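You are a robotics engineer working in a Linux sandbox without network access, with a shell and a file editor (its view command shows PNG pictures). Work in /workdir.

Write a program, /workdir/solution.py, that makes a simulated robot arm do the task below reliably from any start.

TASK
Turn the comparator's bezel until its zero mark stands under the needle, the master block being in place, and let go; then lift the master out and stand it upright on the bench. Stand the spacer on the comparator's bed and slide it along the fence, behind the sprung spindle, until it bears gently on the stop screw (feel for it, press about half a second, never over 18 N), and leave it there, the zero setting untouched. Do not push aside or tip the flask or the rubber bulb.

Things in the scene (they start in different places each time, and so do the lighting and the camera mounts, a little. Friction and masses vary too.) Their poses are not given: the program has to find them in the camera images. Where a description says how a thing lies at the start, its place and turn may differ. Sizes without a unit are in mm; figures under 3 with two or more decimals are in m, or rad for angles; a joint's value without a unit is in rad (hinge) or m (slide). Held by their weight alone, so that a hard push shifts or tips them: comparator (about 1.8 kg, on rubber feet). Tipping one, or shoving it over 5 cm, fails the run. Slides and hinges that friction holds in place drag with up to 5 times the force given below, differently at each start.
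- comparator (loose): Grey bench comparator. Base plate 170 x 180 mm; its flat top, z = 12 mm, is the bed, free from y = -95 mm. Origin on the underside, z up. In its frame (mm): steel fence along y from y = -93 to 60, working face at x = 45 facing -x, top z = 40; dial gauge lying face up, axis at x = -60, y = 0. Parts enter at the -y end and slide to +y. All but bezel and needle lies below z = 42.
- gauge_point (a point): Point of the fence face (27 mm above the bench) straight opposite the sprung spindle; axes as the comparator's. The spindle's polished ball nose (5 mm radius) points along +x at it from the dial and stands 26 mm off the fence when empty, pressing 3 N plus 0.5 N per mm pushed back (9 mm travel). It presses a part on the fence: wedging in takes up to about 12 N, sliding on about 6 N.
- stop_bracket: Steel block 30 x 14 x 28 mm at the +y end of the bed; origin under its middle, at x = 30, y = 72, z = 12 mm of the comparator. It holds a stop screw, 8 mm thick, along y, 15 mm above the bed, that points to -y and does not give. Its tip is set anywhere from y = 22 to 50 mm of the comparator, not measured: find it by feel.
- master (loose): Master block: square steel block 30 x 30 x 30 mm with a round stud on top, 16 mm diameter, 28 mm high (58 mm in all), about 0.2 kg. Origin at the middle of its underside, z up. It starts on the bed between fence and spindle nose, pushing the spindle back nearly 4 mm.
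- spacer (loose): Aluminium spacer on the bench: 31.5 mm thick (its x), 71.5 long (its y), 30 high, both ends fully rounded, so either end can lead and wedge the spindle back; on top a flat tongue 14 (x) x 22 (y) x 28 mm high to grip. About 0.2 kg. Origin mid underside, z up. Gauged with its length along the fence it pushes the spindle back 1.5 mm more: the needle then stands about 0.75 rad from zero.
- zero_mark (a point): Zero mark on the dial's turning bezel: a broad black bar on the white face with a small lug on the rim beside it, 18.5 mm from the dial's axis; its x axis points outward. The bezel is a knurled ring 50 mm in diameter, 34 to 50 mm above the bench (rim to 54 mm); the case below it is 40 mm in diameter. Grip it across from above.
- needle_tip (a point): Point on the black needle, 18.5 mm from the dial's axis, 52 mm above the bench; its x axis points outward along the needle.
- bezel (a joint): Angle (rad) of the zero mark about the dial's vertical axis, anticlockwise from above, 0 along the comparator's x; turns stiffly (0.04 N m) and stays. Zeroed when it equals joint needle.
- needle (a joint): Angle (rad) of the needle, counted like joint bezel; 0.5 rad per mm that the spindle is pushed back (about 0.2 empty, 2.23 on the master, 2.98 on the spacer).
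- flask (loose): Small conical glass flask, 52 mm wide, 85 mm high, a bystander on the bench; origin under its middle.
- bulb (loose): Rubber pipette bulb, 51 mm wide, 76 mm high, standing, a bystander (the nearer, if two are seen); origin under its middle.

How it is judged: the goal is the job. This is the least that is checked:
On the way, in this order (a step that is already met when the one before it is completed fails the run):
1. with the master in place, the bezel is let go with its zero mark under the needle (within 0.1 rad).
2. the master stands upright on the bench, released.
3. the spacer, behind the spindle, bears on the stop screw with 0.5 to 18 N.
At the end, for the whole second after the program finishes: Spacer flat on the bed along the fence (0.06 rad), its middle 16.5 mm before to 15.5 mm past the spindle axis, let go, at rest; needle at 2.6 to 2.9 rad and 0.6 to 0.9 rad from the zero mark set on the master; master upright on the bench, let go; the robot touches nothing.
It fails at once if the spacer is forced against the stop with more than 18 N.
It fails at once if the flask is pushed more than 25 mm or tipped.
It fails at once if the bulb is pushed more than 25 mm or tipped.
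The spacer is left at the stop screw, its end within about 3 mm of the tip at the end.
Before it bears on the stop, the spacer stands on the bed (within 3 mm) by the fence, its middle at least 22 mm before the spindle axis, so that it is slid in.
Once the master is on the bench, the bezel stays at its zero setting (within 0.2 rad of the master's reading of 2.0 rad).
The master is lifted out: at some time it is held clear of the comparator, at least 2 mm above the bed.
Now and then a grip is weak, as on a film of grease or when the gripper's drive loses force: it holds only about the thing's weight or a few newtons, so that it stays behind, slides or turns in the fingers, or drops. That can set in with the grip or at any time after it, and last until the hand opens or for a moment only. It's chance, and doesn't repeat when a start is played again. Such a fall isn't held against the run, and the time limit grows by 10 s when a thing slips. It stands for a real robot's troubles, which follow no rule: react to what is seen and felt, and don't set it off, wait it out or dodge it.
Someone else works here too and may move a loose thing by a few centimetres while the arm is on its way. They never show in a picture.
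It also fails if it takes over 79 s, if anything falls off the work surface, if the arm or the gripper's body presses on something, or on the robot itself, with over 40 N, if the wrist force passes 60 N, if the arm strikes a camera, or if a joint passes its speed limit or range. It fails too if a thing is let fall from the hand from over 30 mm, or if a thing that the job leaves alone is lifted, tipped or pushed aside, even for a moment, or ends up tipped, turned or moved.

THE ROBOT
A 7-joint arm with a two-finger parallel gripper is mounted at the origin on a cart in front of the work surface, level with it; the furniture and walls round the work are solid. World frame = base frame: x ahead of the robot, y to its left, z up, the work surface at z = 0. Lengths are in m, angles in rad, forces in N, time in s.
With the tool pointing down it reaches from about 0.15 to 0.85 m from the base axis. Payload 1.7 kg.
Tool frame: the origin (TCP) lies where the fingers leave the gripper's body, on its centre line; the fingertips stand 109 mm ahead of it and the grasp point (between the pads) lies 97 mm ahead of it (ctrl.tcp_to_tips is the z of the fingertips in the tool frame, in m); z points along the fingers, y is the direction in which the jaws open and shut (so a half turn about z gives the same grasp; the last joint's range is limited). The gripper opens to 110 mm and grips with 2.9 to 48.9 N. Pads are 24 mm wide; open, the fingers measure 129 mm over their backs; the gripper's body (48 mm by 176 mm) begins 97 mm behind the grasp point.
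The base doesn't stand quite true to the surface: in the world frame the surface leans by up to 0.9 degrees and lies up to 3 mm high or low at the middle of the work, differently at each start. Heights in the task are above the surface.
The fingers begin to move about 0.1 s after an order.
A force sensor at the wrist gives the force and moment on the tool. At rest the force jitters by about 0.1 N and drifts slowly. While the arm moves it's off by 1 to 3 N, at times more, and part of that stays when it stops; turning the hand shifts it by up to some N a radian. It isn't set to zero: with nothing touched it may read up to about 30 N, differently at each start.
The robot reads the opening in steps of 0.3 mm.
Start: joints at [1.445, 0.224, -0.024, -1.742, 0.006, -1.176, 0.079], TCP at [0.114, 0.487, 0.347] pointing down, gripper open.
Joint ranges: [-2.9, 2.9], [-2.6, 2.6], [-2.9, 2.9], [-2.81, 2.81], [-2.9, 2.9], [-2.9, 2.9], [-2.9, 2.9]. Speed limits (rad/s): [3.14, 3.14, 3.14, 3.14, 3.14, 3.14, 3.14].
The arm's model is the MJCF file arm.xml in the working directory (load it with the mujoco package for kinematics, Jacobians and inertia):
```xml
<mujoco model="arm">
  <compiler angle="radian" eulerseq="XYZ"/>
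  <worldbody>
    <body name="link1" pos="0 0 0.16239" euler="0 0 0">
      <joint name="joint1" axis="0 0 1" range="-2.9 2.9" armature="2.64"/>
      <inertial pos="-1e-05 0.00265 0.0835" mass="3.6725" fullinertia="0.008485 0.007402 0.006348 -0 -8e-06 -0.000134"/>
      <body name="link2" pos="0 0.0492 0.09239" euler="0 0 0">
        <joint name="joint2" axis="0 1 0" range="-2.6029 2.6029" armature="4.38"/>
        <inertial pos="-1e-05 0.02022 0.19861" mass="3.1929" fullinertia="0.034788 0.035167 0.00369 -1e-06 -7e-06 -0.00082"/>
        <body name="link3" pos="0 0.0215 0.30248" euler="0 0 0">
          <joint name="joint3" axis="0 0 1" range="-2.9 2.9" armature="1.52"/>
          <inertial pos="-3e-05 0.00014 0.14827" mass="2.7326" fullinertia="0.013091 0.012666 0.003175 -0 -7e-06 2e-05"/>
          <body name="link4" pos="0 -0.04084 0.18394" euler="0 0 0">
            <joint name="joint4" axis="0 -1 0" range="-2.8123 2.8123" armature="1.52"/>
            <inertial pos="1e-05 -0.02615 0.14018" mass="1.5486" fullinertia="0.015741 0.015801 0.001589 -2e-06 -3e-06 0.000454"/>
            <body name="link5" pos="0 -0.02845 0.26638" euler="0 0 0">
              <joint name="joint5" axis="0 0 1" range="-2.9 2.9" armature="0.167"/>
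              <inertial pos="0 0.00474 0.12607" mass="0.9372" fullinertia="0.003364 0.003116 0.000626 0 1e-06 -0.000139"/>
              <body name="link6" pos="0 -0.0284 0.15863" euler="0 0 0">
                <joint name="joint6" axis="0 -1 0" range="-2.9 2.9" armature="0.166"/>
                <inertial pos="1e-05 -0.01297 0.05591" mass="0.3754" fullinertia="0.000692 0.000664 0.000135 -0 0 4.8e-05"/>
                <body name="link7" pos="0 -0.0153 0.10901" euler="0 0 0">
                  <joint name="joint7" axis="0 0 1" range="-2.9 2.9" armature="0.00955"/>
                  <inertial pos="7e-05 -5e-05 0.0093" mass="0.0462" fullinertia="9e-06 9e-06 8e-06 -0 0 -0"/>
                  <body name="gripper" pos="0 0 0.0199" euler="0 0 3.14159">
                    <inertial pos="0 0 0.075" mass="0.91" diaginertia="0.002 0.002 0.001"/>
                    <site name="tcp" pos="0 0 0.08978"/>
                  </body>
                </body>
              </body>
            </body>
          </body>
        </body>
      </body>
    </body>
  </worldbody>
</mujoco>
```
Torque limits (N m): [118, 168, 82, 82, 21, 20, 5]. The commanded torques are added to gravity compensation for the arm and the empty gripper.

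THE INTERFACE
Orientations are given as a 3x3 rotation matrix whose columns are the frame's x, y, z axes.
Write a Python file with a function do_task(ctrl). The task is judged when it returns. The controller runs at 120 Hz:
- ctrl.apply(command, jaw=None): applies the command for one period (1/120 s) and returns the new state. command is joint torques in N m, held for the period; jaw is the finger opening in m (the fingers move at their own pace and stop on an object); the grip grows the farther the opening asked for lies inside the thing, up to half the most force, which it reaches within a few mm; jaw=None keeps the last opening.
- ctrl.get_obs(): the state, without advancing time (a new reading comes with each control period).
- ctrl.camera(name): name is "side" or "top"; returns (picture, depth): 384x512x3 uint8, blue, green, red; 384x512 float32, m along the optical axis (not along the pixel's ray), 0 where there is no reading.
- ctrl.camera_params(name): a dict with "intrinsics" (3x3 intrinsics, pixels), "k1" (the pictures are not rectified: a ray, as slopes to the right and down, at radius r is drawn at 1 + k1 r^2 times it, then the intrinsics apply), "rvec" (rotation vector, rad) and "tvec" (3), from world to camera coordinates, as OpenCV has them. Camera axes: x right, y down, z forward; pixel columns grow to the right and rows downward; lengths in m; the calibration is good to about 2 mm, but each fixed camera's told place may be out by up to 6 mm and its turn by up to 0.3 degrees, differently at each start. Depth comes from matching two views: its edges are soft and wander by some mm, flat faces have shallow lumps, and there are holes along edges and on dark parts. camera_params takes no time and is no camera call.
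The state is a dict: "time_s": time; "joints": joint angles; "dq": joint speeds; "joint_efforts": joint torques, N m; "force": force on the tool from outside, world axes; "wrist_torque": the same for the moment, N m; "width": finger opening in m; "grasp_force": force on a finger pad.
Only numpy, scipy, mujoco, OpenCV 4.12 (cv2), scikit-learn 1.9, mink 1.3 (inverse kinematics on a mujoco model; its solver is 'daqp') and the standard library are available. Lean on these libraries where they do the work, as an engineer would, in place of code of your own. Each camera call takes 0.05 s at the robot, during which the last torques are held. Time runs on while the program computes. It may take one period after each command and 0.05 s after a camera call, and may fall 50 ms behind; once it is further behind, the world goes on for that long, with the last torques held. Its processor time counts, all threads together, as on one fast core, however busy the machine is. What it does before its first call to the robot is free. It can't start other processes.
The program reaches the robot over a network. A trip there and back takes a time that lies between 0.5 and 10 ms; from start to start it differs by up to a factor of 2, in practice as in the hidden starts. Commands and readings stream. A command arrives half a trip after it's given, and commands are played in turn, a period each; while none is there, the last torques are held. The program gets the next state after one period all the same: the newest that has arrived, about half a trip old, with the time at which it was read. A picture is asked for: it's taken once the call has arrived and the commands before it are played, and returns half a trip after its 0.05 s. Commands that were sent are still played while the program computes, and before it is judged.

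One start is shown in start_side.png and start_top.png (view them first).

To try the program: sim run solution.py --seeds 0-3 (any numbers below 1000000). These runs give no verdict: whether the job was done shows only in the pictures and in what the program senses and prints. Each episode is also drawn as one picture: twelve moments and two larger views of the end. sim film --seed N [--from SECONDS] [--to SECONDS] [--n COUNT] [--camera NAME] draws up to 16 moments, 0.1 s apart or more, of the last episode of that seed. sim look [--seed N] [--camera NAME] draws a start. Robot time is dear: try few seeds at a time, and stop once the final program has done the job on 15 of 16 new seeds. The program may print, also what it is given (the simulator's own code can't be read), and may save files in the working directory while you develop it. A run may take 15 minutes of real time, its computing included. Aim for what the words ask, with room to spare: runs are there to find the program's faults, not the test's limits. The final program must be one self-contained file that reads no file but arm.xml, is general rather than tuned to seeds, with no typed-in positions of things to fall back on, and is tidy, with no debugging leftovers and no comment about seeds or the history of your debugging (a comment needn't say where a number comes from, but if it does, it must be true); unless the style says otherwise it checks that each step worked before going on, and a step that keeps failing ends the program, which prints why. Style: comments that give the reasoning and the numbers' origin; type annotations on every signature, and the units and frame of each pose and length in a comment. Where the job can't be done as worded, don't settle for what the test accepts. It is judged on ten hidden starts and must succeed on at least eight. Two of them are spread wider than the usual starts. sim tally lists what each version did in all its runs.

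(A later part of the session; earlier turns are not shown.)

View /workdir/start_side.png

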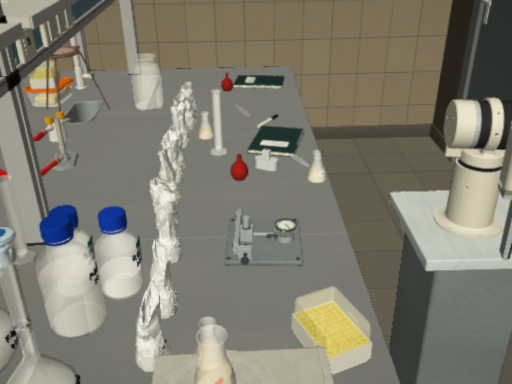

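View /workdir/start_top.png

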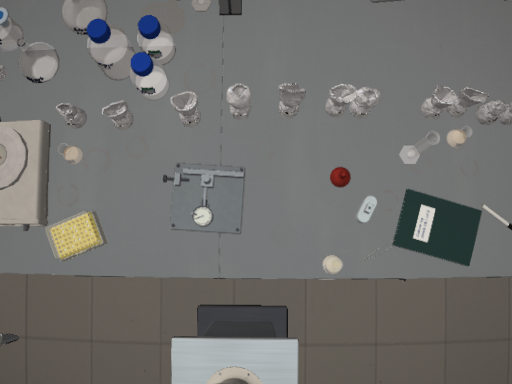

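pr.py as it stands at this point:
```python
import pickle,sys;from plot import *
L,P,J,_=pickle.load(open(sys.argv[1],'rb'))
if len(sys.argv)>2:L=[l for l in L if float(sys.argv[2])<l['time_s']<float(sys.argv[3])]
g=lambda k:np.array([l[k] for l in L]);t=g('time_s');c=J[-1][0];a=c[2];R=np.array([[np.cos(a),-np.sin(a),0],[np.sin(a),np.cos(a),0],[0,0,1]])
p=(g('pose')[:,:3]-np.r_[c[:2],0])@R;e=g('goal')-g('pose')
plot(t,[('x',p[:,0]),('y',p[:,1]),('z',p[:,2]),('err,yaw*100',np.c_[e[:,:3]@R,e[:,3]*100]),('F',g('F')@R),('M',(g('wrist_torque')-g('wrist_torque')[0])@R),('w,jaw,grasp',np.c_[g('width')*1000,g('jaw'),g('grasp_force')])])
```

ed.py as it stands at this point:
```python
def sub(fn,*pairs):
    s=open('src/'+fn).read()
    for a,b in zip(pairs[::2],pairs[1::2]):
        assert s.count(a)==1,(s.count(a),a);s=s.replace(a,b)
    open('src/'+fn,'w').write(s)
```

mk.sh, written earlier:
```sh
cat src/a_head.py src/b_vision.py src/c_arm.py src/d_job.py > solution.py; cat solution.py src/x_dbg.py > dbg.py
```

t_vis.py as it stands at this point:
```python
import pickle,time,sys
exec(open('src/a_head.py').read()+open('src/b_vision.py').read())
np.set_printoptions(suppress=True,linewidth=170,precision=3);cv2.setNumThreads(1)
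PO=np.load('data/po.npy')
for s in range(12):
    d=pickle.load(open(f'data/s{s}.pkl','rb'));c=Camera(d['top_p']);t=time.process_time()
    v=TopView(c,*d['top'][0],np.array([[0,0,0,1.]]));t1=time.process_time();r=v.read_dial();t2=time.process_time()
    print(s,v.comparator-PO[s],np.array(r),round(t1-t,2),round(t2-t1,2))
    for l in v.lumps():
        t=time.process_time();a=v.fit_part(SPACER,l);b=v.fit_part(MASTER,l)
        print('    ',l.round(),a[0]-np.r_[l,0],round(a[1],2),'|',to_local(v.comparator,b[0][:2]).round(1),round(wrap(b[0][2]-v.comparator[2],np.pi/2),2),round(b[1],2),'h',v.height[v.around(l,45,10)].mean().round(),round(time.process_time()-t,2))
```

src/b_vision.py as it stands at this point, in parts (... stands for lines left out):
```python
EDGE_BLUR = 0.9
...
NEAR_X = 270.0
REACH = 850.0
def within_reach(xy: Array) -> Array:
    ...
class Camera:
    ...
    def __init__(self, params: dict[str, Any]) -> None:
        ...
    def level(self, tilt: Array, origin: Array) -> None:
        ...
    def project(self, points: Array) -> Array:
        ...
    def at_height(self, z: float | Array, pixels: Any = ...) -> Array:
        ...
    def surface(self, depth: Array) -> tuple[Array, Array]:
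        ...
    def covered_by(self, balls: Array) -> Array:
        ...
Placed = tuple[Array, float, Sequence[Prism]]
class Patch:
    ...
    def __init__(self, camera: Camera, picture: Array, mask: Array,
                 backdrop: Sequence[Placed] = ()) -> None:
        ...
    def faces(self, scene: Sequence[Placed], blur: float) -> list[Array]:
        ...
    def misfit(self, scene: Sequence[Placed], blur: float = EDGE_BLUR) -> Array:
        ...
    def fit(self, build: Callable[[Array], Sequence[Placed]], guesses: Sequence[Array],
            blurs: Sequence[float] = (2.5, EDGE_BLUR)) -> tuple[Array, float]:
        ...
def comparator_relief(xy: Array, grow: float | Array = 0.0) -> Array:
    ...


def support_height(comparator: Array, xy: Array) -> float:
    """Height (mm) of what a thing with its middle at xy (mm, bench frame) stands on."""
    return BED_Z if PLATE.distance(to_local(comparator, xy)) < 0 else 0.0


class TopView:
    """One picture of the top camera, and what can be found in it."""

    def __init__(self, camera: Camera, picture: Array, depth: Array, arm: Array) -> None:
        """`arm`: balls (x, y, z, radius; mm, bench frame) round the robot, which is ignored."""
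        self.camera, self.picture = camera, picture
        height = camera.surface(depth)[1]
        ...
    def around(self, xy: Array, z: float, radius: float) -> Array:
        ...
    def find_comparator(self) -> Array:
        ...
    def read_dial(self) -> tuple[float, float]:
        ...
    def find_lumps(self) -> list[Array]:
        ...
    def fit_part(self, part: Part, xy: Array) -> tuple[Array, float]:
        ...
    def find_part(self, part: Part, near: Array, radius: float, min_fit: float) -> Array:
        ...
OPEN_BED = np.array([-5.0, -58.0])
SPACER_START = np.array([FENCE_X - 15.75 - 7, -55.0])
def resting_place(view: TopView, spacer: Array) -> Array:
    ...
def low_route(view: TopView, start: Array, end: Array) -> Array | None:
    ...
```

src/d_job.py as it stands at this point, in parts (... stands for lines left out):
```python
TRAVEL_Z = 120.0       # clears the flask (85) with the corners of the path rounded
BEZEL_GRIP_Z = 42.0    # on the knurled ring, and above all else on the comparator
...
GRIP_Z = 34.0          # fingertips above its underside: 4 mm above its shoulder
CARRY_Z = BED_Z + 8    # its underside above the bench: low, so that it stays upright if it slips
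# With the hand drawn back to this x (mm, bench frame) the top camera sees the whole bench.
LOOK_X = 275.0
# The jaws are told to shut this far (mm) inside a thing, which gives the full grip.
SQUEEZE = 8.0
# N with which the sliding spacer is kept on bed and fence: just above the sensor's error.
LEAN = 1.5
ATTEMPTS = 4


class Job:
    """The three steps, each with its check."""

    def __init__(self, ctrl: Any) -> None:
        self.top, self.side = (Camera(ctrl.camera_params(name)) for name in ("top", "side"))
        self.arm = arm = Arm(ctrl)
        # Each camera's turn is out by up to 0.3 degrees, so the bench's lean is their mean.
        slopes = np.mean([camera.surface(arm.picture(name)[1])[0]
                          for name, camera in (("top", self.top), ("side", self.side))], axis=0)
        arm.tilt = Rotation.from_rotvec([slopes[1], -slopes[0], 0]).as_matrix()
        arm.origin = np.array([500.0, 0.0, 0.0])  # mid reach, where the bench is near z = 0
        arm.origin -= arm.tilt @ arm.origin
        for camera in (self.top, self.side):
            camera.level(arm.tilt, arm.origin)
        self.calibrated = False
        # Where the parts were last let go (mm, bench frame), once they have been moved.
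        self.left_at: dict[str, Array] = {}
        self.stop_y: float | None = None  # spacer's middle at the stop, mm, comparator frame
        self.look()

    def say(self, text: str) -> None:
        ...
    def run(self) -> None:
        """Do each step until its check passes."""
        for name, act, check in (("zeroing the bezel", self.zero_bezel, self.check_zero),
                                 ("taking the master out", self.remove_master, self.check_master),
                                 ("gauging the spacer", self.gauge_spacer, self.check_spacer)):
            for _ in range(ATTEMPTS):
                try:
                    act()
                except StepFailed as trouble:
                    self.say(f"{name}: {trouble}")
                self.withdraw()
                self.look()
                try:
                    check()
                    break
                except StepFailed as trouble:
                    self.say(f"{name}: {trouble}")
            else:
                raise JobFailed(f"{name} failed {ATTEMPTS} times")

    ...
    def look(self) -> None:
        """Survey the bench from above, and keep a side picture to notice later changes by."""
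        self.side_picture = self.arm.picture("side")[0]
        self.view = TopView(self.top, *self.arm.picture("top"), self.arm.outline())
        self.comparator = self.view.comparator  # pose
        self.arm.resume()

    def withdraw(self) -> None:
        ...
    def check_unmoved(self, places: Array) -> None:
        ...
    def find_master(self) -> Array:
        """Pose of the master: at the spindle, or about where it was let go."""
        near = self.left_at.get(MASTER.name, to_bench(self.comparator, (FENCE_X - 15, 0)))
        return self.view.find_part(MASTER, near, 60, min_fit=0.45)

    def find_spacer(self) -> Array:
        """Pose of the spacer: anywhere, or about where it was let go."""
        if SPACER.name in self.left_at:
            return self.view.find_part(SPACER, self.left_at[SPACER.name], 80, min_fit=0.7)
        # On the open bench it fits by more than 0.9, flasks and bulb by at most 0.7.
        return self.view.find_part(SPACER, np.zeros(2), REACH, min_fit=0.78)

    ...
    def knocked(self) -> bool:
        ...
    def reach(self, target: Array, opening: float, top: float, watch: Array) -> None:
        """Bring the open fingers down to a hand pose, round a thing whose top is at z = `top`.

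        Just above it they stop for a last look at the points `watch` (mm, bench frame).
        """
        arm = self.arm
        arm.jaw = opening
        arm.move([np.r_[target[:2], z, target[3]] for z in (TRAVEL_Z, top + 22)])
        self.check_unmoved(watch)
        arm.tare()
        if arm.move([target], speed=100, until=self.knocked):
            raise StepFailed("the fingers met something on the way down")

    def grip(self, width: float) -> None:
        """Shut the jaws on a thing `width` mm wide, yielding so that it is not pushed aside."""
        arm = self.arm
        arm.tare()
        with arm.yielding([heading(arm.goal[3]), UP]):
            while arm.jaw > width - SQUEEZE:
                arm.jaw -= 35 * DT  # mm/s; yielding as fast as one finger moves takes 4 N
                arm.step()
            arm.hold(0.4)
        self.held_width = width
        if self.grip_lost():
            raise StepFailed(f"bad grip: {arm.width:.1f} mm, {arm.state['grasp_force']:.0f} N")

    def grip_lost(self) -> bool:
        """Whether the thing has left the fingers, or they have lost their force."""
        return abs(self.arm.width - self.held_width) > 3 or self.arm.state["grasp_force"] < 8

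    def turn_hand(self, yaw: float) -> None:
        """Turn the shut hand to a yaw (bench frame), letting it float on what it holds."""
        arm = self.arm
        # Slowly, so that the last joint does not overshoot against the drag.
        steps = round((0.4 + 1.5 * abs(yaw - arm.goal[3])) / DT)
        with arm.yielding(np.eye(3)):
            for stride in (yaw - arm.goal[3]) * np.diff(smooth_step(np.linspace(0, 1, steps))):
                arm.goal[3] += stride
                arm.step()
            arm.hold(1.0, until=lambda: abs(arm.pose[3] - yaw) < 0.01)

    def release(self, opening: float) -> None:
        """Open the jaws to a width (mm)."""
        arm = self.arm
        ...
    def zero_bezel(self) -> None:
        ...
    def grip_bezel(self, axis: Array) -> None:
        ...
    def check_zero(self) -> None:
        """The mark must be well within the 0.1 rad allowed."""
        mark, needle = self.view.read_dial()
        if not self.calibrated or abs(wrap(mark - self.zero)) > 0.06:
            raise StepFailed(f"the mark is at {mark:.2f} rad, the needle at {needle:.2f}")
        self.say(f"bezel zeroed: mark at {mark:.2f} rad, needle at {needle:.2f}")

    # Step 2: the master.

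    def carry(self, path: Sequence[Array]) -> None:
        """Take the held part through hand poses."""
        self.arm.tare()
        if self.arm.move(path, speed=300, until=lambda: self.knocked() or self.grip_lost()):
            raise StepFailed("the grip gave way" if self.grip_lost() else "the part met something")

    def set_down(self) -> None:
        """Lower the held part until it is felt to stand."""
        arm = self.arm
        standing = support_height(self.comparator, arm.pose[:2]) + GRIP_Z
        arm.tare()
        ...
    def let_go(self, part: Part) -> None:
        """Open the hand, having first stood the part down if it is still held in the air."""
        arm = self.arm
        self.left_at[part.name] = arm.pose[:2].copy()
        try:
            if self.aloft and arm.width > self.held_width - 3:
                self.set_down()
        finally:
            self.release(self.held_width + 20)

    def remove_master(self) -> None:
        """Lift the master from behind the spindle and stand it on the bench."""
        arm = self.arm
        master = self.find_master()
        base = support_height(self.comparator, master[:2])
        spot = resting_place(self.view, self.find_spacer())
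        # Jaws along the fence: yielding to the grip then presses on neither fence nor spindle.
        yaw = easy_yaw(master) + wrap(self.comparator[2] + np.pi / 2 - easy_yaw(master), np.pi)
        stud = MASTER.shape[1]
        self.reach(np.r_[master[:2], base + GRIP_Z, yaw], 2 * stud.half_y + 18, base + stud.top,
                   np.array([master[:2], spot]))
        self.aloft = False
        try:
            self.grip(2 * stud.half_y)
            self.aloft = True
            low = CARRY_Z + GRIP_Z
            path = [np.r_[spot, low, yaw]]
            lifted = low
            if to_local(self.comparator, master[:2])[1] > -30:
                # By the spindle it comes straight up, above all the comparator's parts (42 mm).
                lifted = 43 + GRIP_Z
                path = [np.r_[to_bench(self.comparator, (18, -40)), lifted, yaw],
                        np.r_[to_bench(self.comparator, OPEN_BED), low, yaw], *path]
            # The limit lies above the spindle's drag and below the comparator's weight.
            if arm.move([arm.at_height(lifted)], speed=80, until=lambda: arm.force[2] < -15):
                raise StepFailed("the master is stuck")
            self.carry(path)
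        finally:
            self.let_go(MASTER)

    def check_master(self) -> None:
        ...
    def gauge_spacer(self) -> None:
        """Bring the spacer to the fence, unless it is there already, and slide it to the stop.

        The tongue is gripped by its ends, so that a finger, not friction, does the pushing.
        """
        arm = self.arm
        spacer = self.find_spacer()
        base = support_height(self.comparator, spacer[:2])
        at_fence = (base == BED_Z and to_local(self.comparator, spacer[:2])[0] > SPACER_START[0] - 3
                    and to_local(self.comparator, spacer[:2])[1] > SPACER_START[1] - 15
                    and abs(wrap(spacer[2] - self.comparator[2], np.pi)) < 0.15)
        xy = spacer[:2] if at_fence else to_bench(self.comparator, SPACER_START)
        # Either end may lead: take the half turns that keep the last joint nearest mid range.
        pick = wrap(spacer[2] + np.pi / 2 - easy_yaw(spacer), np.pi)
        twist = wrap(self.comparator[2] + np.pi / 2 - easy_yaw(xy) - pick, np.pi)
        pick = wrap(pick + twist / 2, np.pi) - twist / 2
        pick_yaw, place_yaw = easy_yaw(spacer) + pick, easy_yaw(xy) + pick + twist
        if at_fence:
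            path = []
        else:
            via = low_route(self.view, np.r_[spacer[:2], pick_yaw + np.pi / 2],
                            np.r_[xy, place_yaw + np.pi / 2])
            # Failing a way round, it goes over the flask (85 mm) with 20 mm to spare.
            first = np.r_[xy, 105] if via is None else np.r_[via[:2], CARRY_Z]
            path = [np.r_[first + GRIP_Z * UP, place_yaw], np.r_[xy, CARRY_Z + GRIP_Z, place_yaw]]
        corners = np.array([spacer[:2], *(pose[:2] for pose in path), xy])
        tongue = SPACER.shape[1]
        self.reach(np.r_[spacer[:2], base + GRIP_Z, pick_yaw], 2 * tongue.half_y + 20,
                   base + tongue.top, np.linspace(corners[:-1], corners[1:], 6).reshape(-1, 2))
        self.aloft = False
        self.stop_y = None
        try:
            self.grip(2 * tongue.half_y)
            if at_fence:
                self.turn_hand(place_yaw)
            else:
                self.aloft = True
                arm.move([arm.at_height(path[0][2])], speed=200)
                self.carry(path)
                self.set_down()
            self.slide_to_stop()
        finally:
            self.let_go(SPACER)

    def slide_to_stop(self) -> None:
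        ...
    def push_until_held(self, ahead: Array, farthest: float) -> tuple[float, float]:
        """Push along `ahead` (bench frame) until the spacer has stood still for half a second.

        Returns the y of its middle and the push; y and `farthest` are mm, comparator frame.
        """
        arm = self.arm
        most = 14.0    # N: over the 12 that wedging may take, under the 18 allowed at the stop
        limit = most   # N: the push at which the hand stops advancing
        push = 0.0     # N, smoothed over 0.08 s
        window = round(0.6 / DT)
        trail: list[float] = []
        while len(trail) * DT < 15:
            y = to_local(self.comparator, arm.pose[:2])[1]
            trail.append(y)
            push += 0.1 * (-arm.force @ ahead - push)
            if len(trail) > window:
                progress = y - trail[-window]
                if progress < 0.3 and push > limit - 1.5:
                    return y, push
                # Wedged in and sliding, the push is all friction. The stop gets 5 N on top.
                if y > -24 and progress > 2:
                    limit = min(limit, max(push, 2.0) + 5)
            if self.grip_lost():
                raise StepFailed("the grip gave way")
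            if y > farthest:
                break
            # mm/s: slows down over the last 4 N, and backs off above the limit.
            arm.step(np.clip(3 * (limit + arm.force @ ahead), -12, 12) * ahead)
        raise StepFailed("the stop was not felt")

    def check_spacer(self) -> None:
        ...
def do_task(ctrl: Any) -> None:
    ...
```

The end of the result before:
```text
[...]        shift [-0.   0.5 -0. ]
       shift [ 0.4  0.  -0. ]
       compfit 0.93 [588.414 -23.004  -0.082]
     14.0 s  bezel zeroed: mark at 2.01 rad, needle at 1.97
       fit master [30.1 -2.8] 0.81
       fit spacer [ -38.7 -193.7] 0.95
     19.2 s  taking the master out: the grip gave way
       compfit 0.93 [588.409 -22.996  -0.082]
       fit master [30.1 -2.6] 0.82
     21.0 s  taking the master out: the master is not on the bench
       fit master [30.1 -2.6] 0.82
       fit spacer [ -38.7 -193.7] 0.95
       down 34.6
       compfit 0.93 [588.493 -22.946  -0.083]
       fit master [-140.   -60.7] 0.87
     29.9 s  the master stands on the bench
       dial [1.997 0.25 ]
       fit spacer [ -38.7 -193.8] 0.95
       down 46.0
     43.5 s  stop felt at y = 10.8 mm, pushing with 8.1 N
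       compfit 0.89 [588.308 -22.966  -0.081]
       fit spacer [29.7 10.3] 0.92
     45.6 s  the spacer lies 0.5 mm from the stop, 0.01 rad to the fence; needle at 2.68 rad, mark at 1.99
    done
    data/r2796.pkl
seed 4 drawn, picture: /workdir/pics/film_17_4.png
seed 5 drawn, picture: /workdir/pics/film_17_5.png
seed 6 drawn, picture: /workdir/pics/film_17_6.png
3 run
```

```bash
cd /workdir; python pr.py data/r2796.pkl 4 20; cp pics/p.png pics/p1.png; python pr.py data/r2796.pkl 35.5 44
```

View /workdir/pics/p1.png

View /workdir/pics/p.png

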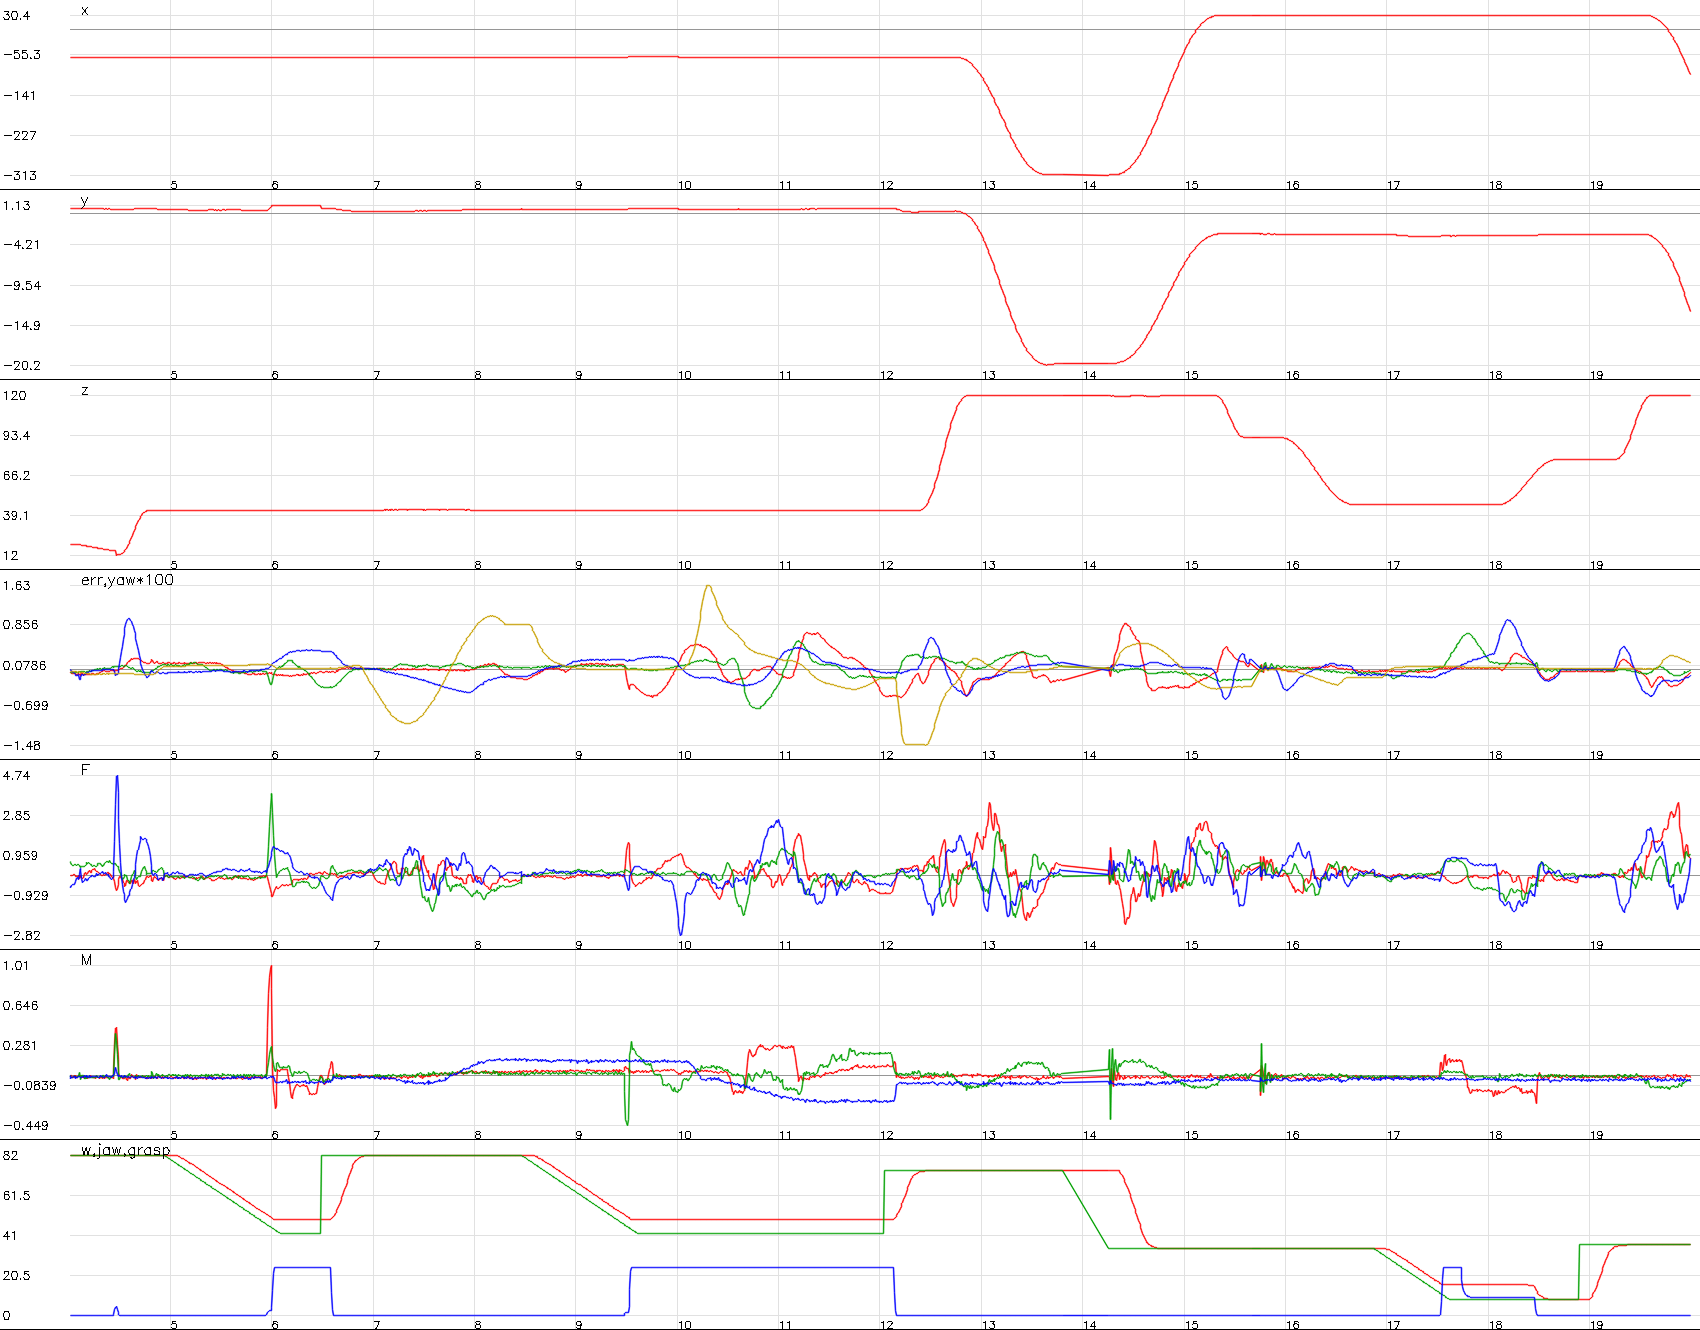

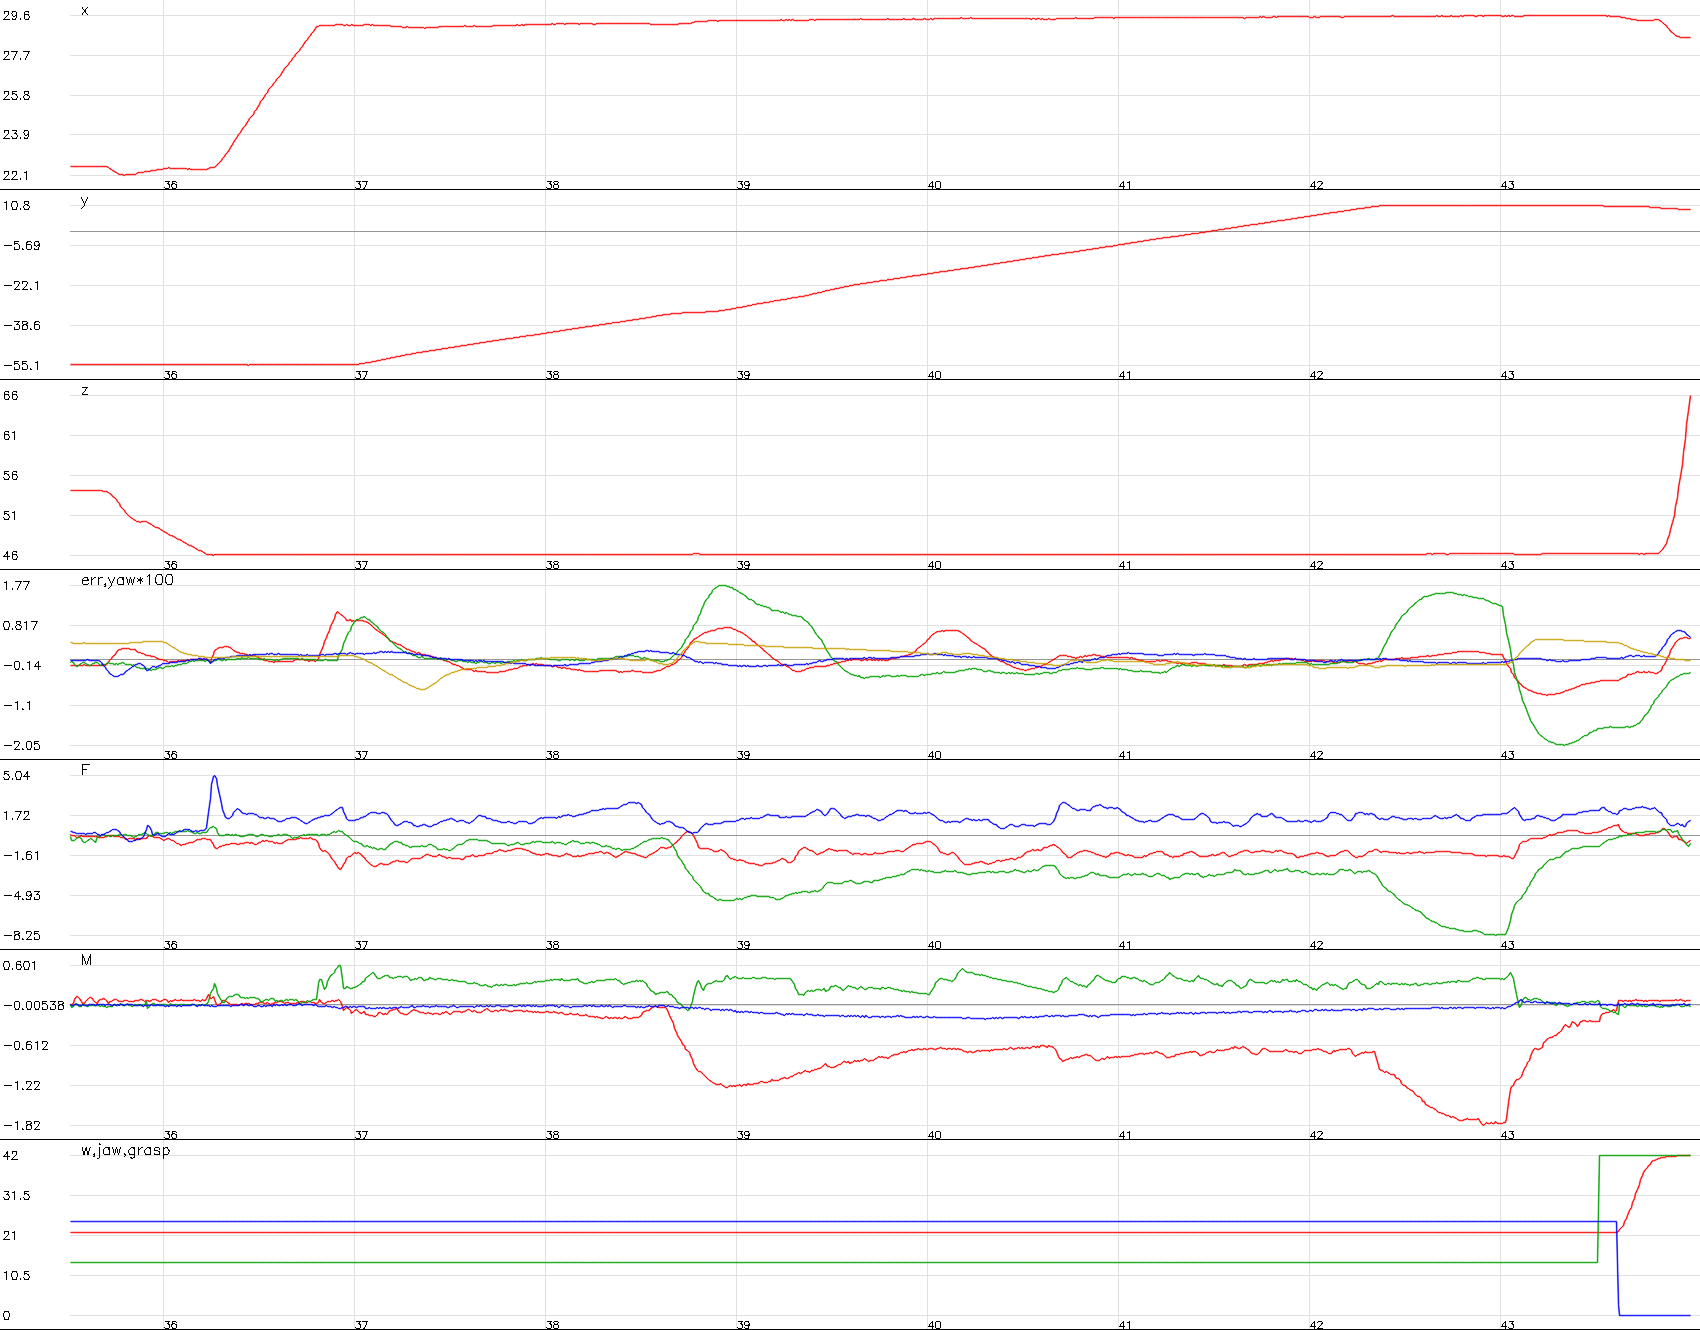

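```bash
cd /workdir; python - <<'E'
from ed import sub
sub('b_vision.py','''class TopView:''','''def level_ground(comparator: Array, xy: Array, radius: float) -> bool:
    """Whether a circle (mm, bench frame) lies wholly on the open bed or wholly off the plate."""
    local = to_local(comparator, xy)
    return all(abs(prism.distance(local)) > radius for prism in COMPARATOR)


class TopView:''')
sub('d_job.py','ATTEMPTS = 4','ATTEMPTS = 5  # per step; a retry takes about 9 s, so the time limit allows no more',
'''        self.calibrated = False
''','''        self.calibrated = False     # whether the arm's frame has been matched to the camera's
        self.zero = MASTER_READING  # the needle's angle on the master
        self.held_width = 0.0       # of what was last gripped, mm
        self.aloft = False          # whether a gripped part has been lifted and not yet set down
''',
'''        self.side_picture = self.arm.picture("side")[0]
        self.view = TopView(self.top, *self.arm.picture("top"), self.arm.outline())
        self.comparator = self.view.comparator  # pose
        self.arm.resume()
''','''        for _ in range(ATTEMPTS):
            self.side_picture = self.arm.picture("side")[0]
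            try:
                self.view = TopView(self.top, *self.arm.picture("top"), self.arm.outline())
                self.comparator = self.view.comparator  # pose
                return
            except StepFailed as trouble:
                self.say(str(trouble))
            finally:
                self.arm.resume()
        raise JobFailed("the bench could not be surveyed")
''',
'''        if SPACER.name in self.left_at:
            return self.view.find_part(SPACER, self.left_at[SPACER.name], 80, min_fit=0.7)
        # On the open bench it fits by more than 0.9, flasks and bulb by at most 0.7.
        return self.view.find_part(SPACER, np.zeros(2), REACH, min_fit=0.78)
''','''        try:
            # Its shape explains about 0.9 of its own picture, at most 0.7 of a flask's or bulb's.
            return self.view.find_part(SPACER, np.zeros(2), REACH, min_fit=0.78)
        except StepFailed:
            if SPACER.name not in self.left_at:
                raise
            # After a slip it may lean on the plate's edge, and then fits less well.
            return self.view.find_part(SPACER, self.left_at[SPACER.name], 50, min_fit=0.5)
''',
'''        return self.view.find_part(MASTER''','''        # Steel on grey shows little contrast: its shape explains 0.7 to 0.9 of its picture.
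        return self.view.find_part(MASTER''',
'''            raise StepFailed("the fingers met something on the way down")
''','''            # Near the end it is the shoulder of a part that stands a little high: grip there.
            if arm.pose[2] > target[2] + 12:
                raise StepFailed("the fingers met something on the way down")
            arm.move([arm.at_height(arm.pose[2] + 4)])
''','speed=100, until','speed=80, until',
'''        arm.tare()
        with arm.yielding([heading(arm.goal[3]), UP]):
            while arm.jaw > width - SQUEEZE:
                arm.jaw -= 35 * DT  # mm/s; yielding as fast as one finger moves takes 4 N
                arm.step()
            arm.hold(0.4)
        self.held_width = width
        if self.grip_lost():
            raise StepFailed(f"bad grip: {arm.width:.1f} mm, {arm.state['grasp_force']:.0f} N")

    def grip_lost(self) -> bool:
        """Whether the thing has left the fingers, or they have lost their force."""
        return abs(self.arm.width - self.held_width) > 3 or self.arm.state["grasp_force"] < 8
''','''        self.held_width = width
        for _ in range(2):
            arm.tare()
            with arm.yielding([heading(arm.goal[3]), UP]):
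                while arm.jaw > width - SQUEEZE:
                    arm.jaw -= 35 * DT  # mm/s; yielding as fast as one finger moves takes 4 N
                    arm.step()
                arm.hold(0.4)
            if self.grip_firm():
                return
            self.say(f"poor grip: {arm.width:.1f} mm, {arm.state['grasp_force']:.0f} N")
            self.release(width + 12)
        raise StepFailed("no firm grip")

    def holding(self) -> bool:
        """Whether the thing is still between the fingers."""
        return self.arm.width > self.held_width - 3

    def grip_firm(self) -> bool:
        """Whether it sits squarely there, pressed with most of the usual 24 N."""
        return abs(self.arm.width - self.held_width) < 3 and self.arm.state["grasp_force"] > 17
''',
'''    def carry(self, path: Sequence[Array]) -> None:
        """Take the held part through hand poses."""
        self.arm.tare()
        if self.arm.move(path, speed=300, until=lambda: self.knocked() or self.grip_lost()):
            raise StepFailed("the grip gave way" if self.grip_lost() else "the part met something")
''','''    def carry(self, part: Part, path: Sequence[Array]) -> None:
        """Take the held part through hand poses."""
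        arm = self.arm

        def must_stop() -> bool:
            """A weakened grip ends the trip at the first place where the part can stand."""
            if self.knocked() or not self.holding():
                return True
            # Above TRAVEL_Z it is passing over bystanders.
            return (not self.grip_firm() and arm.pose[2] < TRAVEL_Z
                    and level_ground(self.comparator, arm.goal[:2], part.radius))

        arm.tare()
        if arm.move(path, speed=220, until=must_stop):
            raise StepFailed("the part met something" if self.knocked() else "the grip gave way")
''','self.aloft and arm.width > self.held_width - 3','self.aloft and self.holding()',
'''            self.carry(path)
        finally''','''            self.carry(MASTER, path)
        finally''',
'''                arm.move([arm.at_height(path[0][2])], speed=200)
                self.carry(path)
''','''                if arm.move([arm.at_height(path[0][2])], 200, until=lambda: not self.grip_firm()):
                    raise StepFailed("the grip gave way")
                self.carry(SPACER, path)
''','            if self.grip_lost():','            if not self.grip_firm():',
'''        most = 14.0    # N: over the 12 that wedging may take, under the 18 allowed at the stop
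        limit = most   # N: the push at which the hand stops advancing
        push = 0.0     # N, smoothed over 0.08 s
''','''        # N at which the hand stops advancing: over the 12 that wedging may take, or the 6 of
        # sliding if it is wedged in already, and under the 18 allowed at the stop.
        limit = 14.0 if to_local(self.comparator, arm.pose[:2])[1] < -20 else 10.0
        push = 0.0  # N, smoothed over 0.08 s
''')
s=open('src/d_job.py').read()
s=s.replace('    # Step 2: the master.\n\n','').replace('    def remove_master','    # Step 2: the master.\n\n    def remove_master')
open('src/d_job.py','w').write(s)
sub('x_dbg.py','_J=[];',"_lr=low_route\ndef low_route(*a):\n    r=_lr(*a);print('   via',None if r is None else to_local(a[0].comparator,r[:2]).round());return r\n_J=[];")
E
sh mk.sh; sim run dbg.py --seeds 7-14 | grep -v -e compfit -e printed
```

```text
seed 7: ran (40.68 s, 1.34 s of it while the program computed)
  peaks (forces smoothed over 0.04 s; joint_speed as a share of its limit): {'wrist_N': 8.48, 'joint_speed': 0.67}
       shift [0.  0.  2.2]
       shift [-0.1  0.5 -0. ]
       shift [ 1.4  0.2 -0. ]
     13.8 s  bezel zeroed: mark at 2.00 rad, needle at 1.96
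       fit master [30.1 -0.9] 0.77
       fit spacer [ -87.4 -180.6] 0.95
       down 34.1
       fit master [-139.8  -60.4] 0.8
     23.4 s  the master stands on the bench
       dial [1.992 0.172]
       fit spacer [ -87.4 -180.5] 0.95
       via [ -33. -118.]
       down 46.0
     36.9 s  stop felt at y = -5.5 mm, pushing with 8.1 N
       fit spacer [29.8 -5.5] 0.87
     39.0 s  the spacer lies -0.0 mm from the stop, 0.00 rad to the fence; needle at 2.74 rad, mark at 1.99
    done
    data/r6238.pkl
seed 8: ran (40.87 s, 1.08 s of it while the program computed)
  peaks (forces smoothed over 0.04 s; joint_speed as a share of its limit): {'wrist_N': 8.22, 'joint_speed': 0.64}; upsets: ['spacer was moved 16 mm at 19.5 s']
       shift [0. 0. 0.]
       shift [-1.3  2.7 -0. ]
       shift [ 1.7  0.8 -0. ]
     13.7 s  bezel zeroed: mark at 2.01 rad, needle at 1.99
       fit master [30.2 -4.9] 0.84
       fit spacer [ -87.6 -249.2] 0.96
       down 33.5
       fit master [-140.4  -89.7] 0.9
     23.1 s  the master stands on the bench
       dial [2.    0.209]
       fit spacer [ -76.1 -238.1] 0.96
       via [ -27. -147.]
       down 46.3
     37.3 s  stop felt at y = -5.7 mm, pushing with 7.8 N
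       fit spacer [29.7 -6.3] 0.93
     39.2 s  the spacer lies 0.6 mm from the stop, 0.00 rad to the fence; needle at 2.75 rad, mark at 2.01
    done
    data/r2767.pkl
seed 9: ran (42.25 s, 1.12 s of it while the program computed)
  peaks (forces smoothed over 0.04 s; joint_speed as a share of its limit): {'wrist_N': 8.81, 'joint_speed': 0.64}; upsets: ['spacer was moved 22 mm at 21.3 s']
       shift [-0.  -0.  -0.7]
       shift [-1.1  1.5 -0. ]
       shift [-4.9 -3.5  0. ]
     13.9 s  bezel zeroed: mark at 2.01 rad, needle at 1.99
       fit master [30.  -0.7] 0.7
       fit spacer [-239.9 -236.6] 0.92
       down 33.9
       fit master [ -40.4 -210.4] 0.84
     24.0 s  the master stands on the bench
       dial [2.002 0.209]
       fit spacer [-260.7 -243.7] 0.94
       via [ -90. -130.]
       down 45.7
     38.6 s  stop felt at y = -10.7 mm, pushing with 8.2 N
       fit spacer [ 29.8 -11.8] 0.9
     40.6 s  the spacer lies 1.1 mm from the stop, 0.00 rad to the fence; needle at 2.71 rad, mark at 2.00
    done
    data/r9648.pkl
seed 10: ran (41.04 s, 1.18 s of it while the program computed)
  peaks (forces smoothed over 0.04 s; joint_speed as a share of its limit): {'wrist_N': 7.7, 'joint_speed': 0.64}
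       shift [0.  0.  2.4]
       shift [ 0.9 -1.9  0. ]
       shift [-1.2 -0.6  0. ]
     13.2 s  bezel zeroed: mark at 2.01 rad, needle at 1.99
       fit master [30.  -6.7] 0.84
       fit spacer [ 161.3 -237.3] 0.96
       down 34.0
       fit master [-100.1 -139.8] 0.81
     22.4 s  the master stands on the bench
       dial [2.002 0.253]
       fit spacer [ 161.3 -237.3] 0.96
       via None
       down 45.4
     37.5 s  stop felt at y = -3.4 mm, pushing with 8.1 N
       fit spacer [29.5 -4.3] 0.95
     39.4 s  the spacer lies 0.9 mm from the stop, -0.00 rad to the fence; needle at 2.73 rad, mark at 2.00
    done
    data/r7704.pkl
seed 11: ran (40.51 s, 1.21 s of it while the program computed)
  peaks (forces smoothed over 0.04 s; joint_speed as a share of its limit): {'wrist_N': 8.48, 'joint_speed': 0.67}
       shift [-0.  -0.  -2.6]
       shift [-0.   0.6 -0. ]
       shift [ 8.4  0.3 -0. ]
     14.0 s  bezel zeroed: mark at 1.99 rad, needle at 2.01
       fit master [30.  -0.6] 0.86
       fit spacer [ -63.1 -255.6] 0.93
       down 33.4
       fit master [-139.6  -59.5] 0.93
     23.3 s  the master stands on the bench
       dial [1.996 0.25 ]
       fit spacer [ -63.1 -255.6] 0.93
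       via [ -60. -195.]
       down 46.4
     36.9 s  stop felt at y = 1.2 mm, pushing with 8.1 N
       fit spacer [29.4  0.7] 0.9
     38.9 s  the spacer lies 0.5 mm from the stop, 0.00 rad to the fence; needle at 2.70 rad, mark at 1.99
    done
    data/r4048.pkl
seed 12: ran (43.28 s, 1.08 s of it while the program computed)
  peaks (forces smoothed over 0.04 s; joint_speed as a share of its limit): {'wrist_N': 8.12, 'joint_speed': 0.64}
       shift [0.  0.  1.1]
       shift [-0.4 -4.1  0. ]
       shift [ 0.2 -0.   0. ]
     14.1 s  bezel zeroed: mark at 1.96 rad, needle at 2.00
       fit master [30. -6.] 0.85
       fit spacer [  -9.8 -281.1] 0.96
       down 34.3
       fit master [-110.6 -139.4] 0.9
     25.1 s  the master stands on the bench
       dial [1.96  0.269]
       fit spacer [ -10. -281.] 0.96
       via [   6. -168.]
       down 45.5
     39.5 s  stop felt at y = 2.7 mm, pushing with 8.0 N
       fit spacer [29.5  1.8] 0.92
     41.6 s  the spacer lies 0.9 mm from the stop, 0.00 rad to the fence; needle at 2.70 rad, mark at 1.95
    done
    data/r5984.pkl
seed 13: ran (29.32 s, 1.96 s of it while the program computed)
  peaks (forces smoothed over 0.04 s; joint_speed as a share of its limit): {'wrist_N': 4.98, 'joint_speed': 0.64}; upsets: ['spacer was moved 32 mm at 20.0 s']
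       shift [0.  0.  0.7]
       shift [ 0.3 -2.   0. ]
       shift [-9.2 -1.4  0. ]
     14.0 s  bezel zeroed: mark at 1.98 rad, needle at 1.97
       fit master [30.3 -0.4] 0.85
       fit spacer [  16.1 -360.8] 0.96
       down 34.2
       fit master [-100.1 -140. ] 0.92
     23.4 s  the master stands on the bench
       dial [1.974 0.235]
       fit spacer [   3.6 -390. ] 0.71
     23.4 s  gauging the spacer: the spacer is not seen standing
     24.4 s  gauging the spacer: the spacer has not reached the stop
       fit spacer [   3.6 -389.9] 0.7
     24.4 s  gauging the spacer: the spacer is not seen standing
     25.3 s  gauging the spacer: the spacer has not reached the stop
     25.3 s  gauging the spacer: the spacer is not seen standing
     26.1 s  gauging the spacer: the spacer has not reached the stop
       fit spacer [   3.6 -390. ] 0.7
     26.1 s  gauging the spacer: the spacer is not seen standing
     27.0 s  gauging the spacer: the spacer has not reached the stop
       fit spacer [   3.6 -390. ] 0.71
     27.0 s  gauging the spacer: the spacer is not seen standing
     27.9 s  gauging the spacer: the spacer has not reached the stop
    given up: gauging the spacer failed 5 times
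    data/r9183.pkl
seed 14: ran (38.92 s, 1.1 s of it while the program computed)
  peaks (forces smoothed over 0.04 s; joint_speed as a share of its limit): {'wrist_N': 9.18, 'joint_speed': 0.68}
       shift [0.  0.  0.2]
       shift [ 4.3 -3.4  0. ]
       shift [-2.2 -2.8  0. ]
     13.1 s  bezel zeroed: mark at 1.97 rad, needle at 1.94
       fit master [30.1 -3.6] 0.76
       fit spacer [-159.7 -238.6] 0.94
       down 34.1
       fit master [-139.7  -60.2] 0.81
     22.4 s  the master stands on the bench
       dial [1.967 0.207]
       fit spacer [-159.8 -238.5] 0.94
       via [ -69. -147.]
       down 45.8
     35.3 s  stop felt at y = -11.6 mm, pushing with 8.6 N
       fit spacer [ 29.7 -11.7] 0.89
     37.3 s  the spacer lies 0.1 mm from the stop, -0.00 rad to the fence; needle at 2.72 rad, mark at 1.96
    done
    data/r5906.pkl
seed 7 drawn, picture: /workdir/pics/film_25_7.png
seed 8 drawn, picture: /workdir/pics/film_25_8.png
seed 9 drawn, picture: /workdir/pics/film_25_9.png
seed 10 drawn, picture: /workdir/pics/film_25_10.png
seed 11 drawn, picture: /workdir/pics/film_25_11.png
seed 12 drawn, picture: /workdir/pics/film_25_12.png
seed 13 drawn, picture: /workdir/pics/film_25_13.png
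seed 14 drawn, picture: /workdir/pics/film_25_14.png
8 run
```

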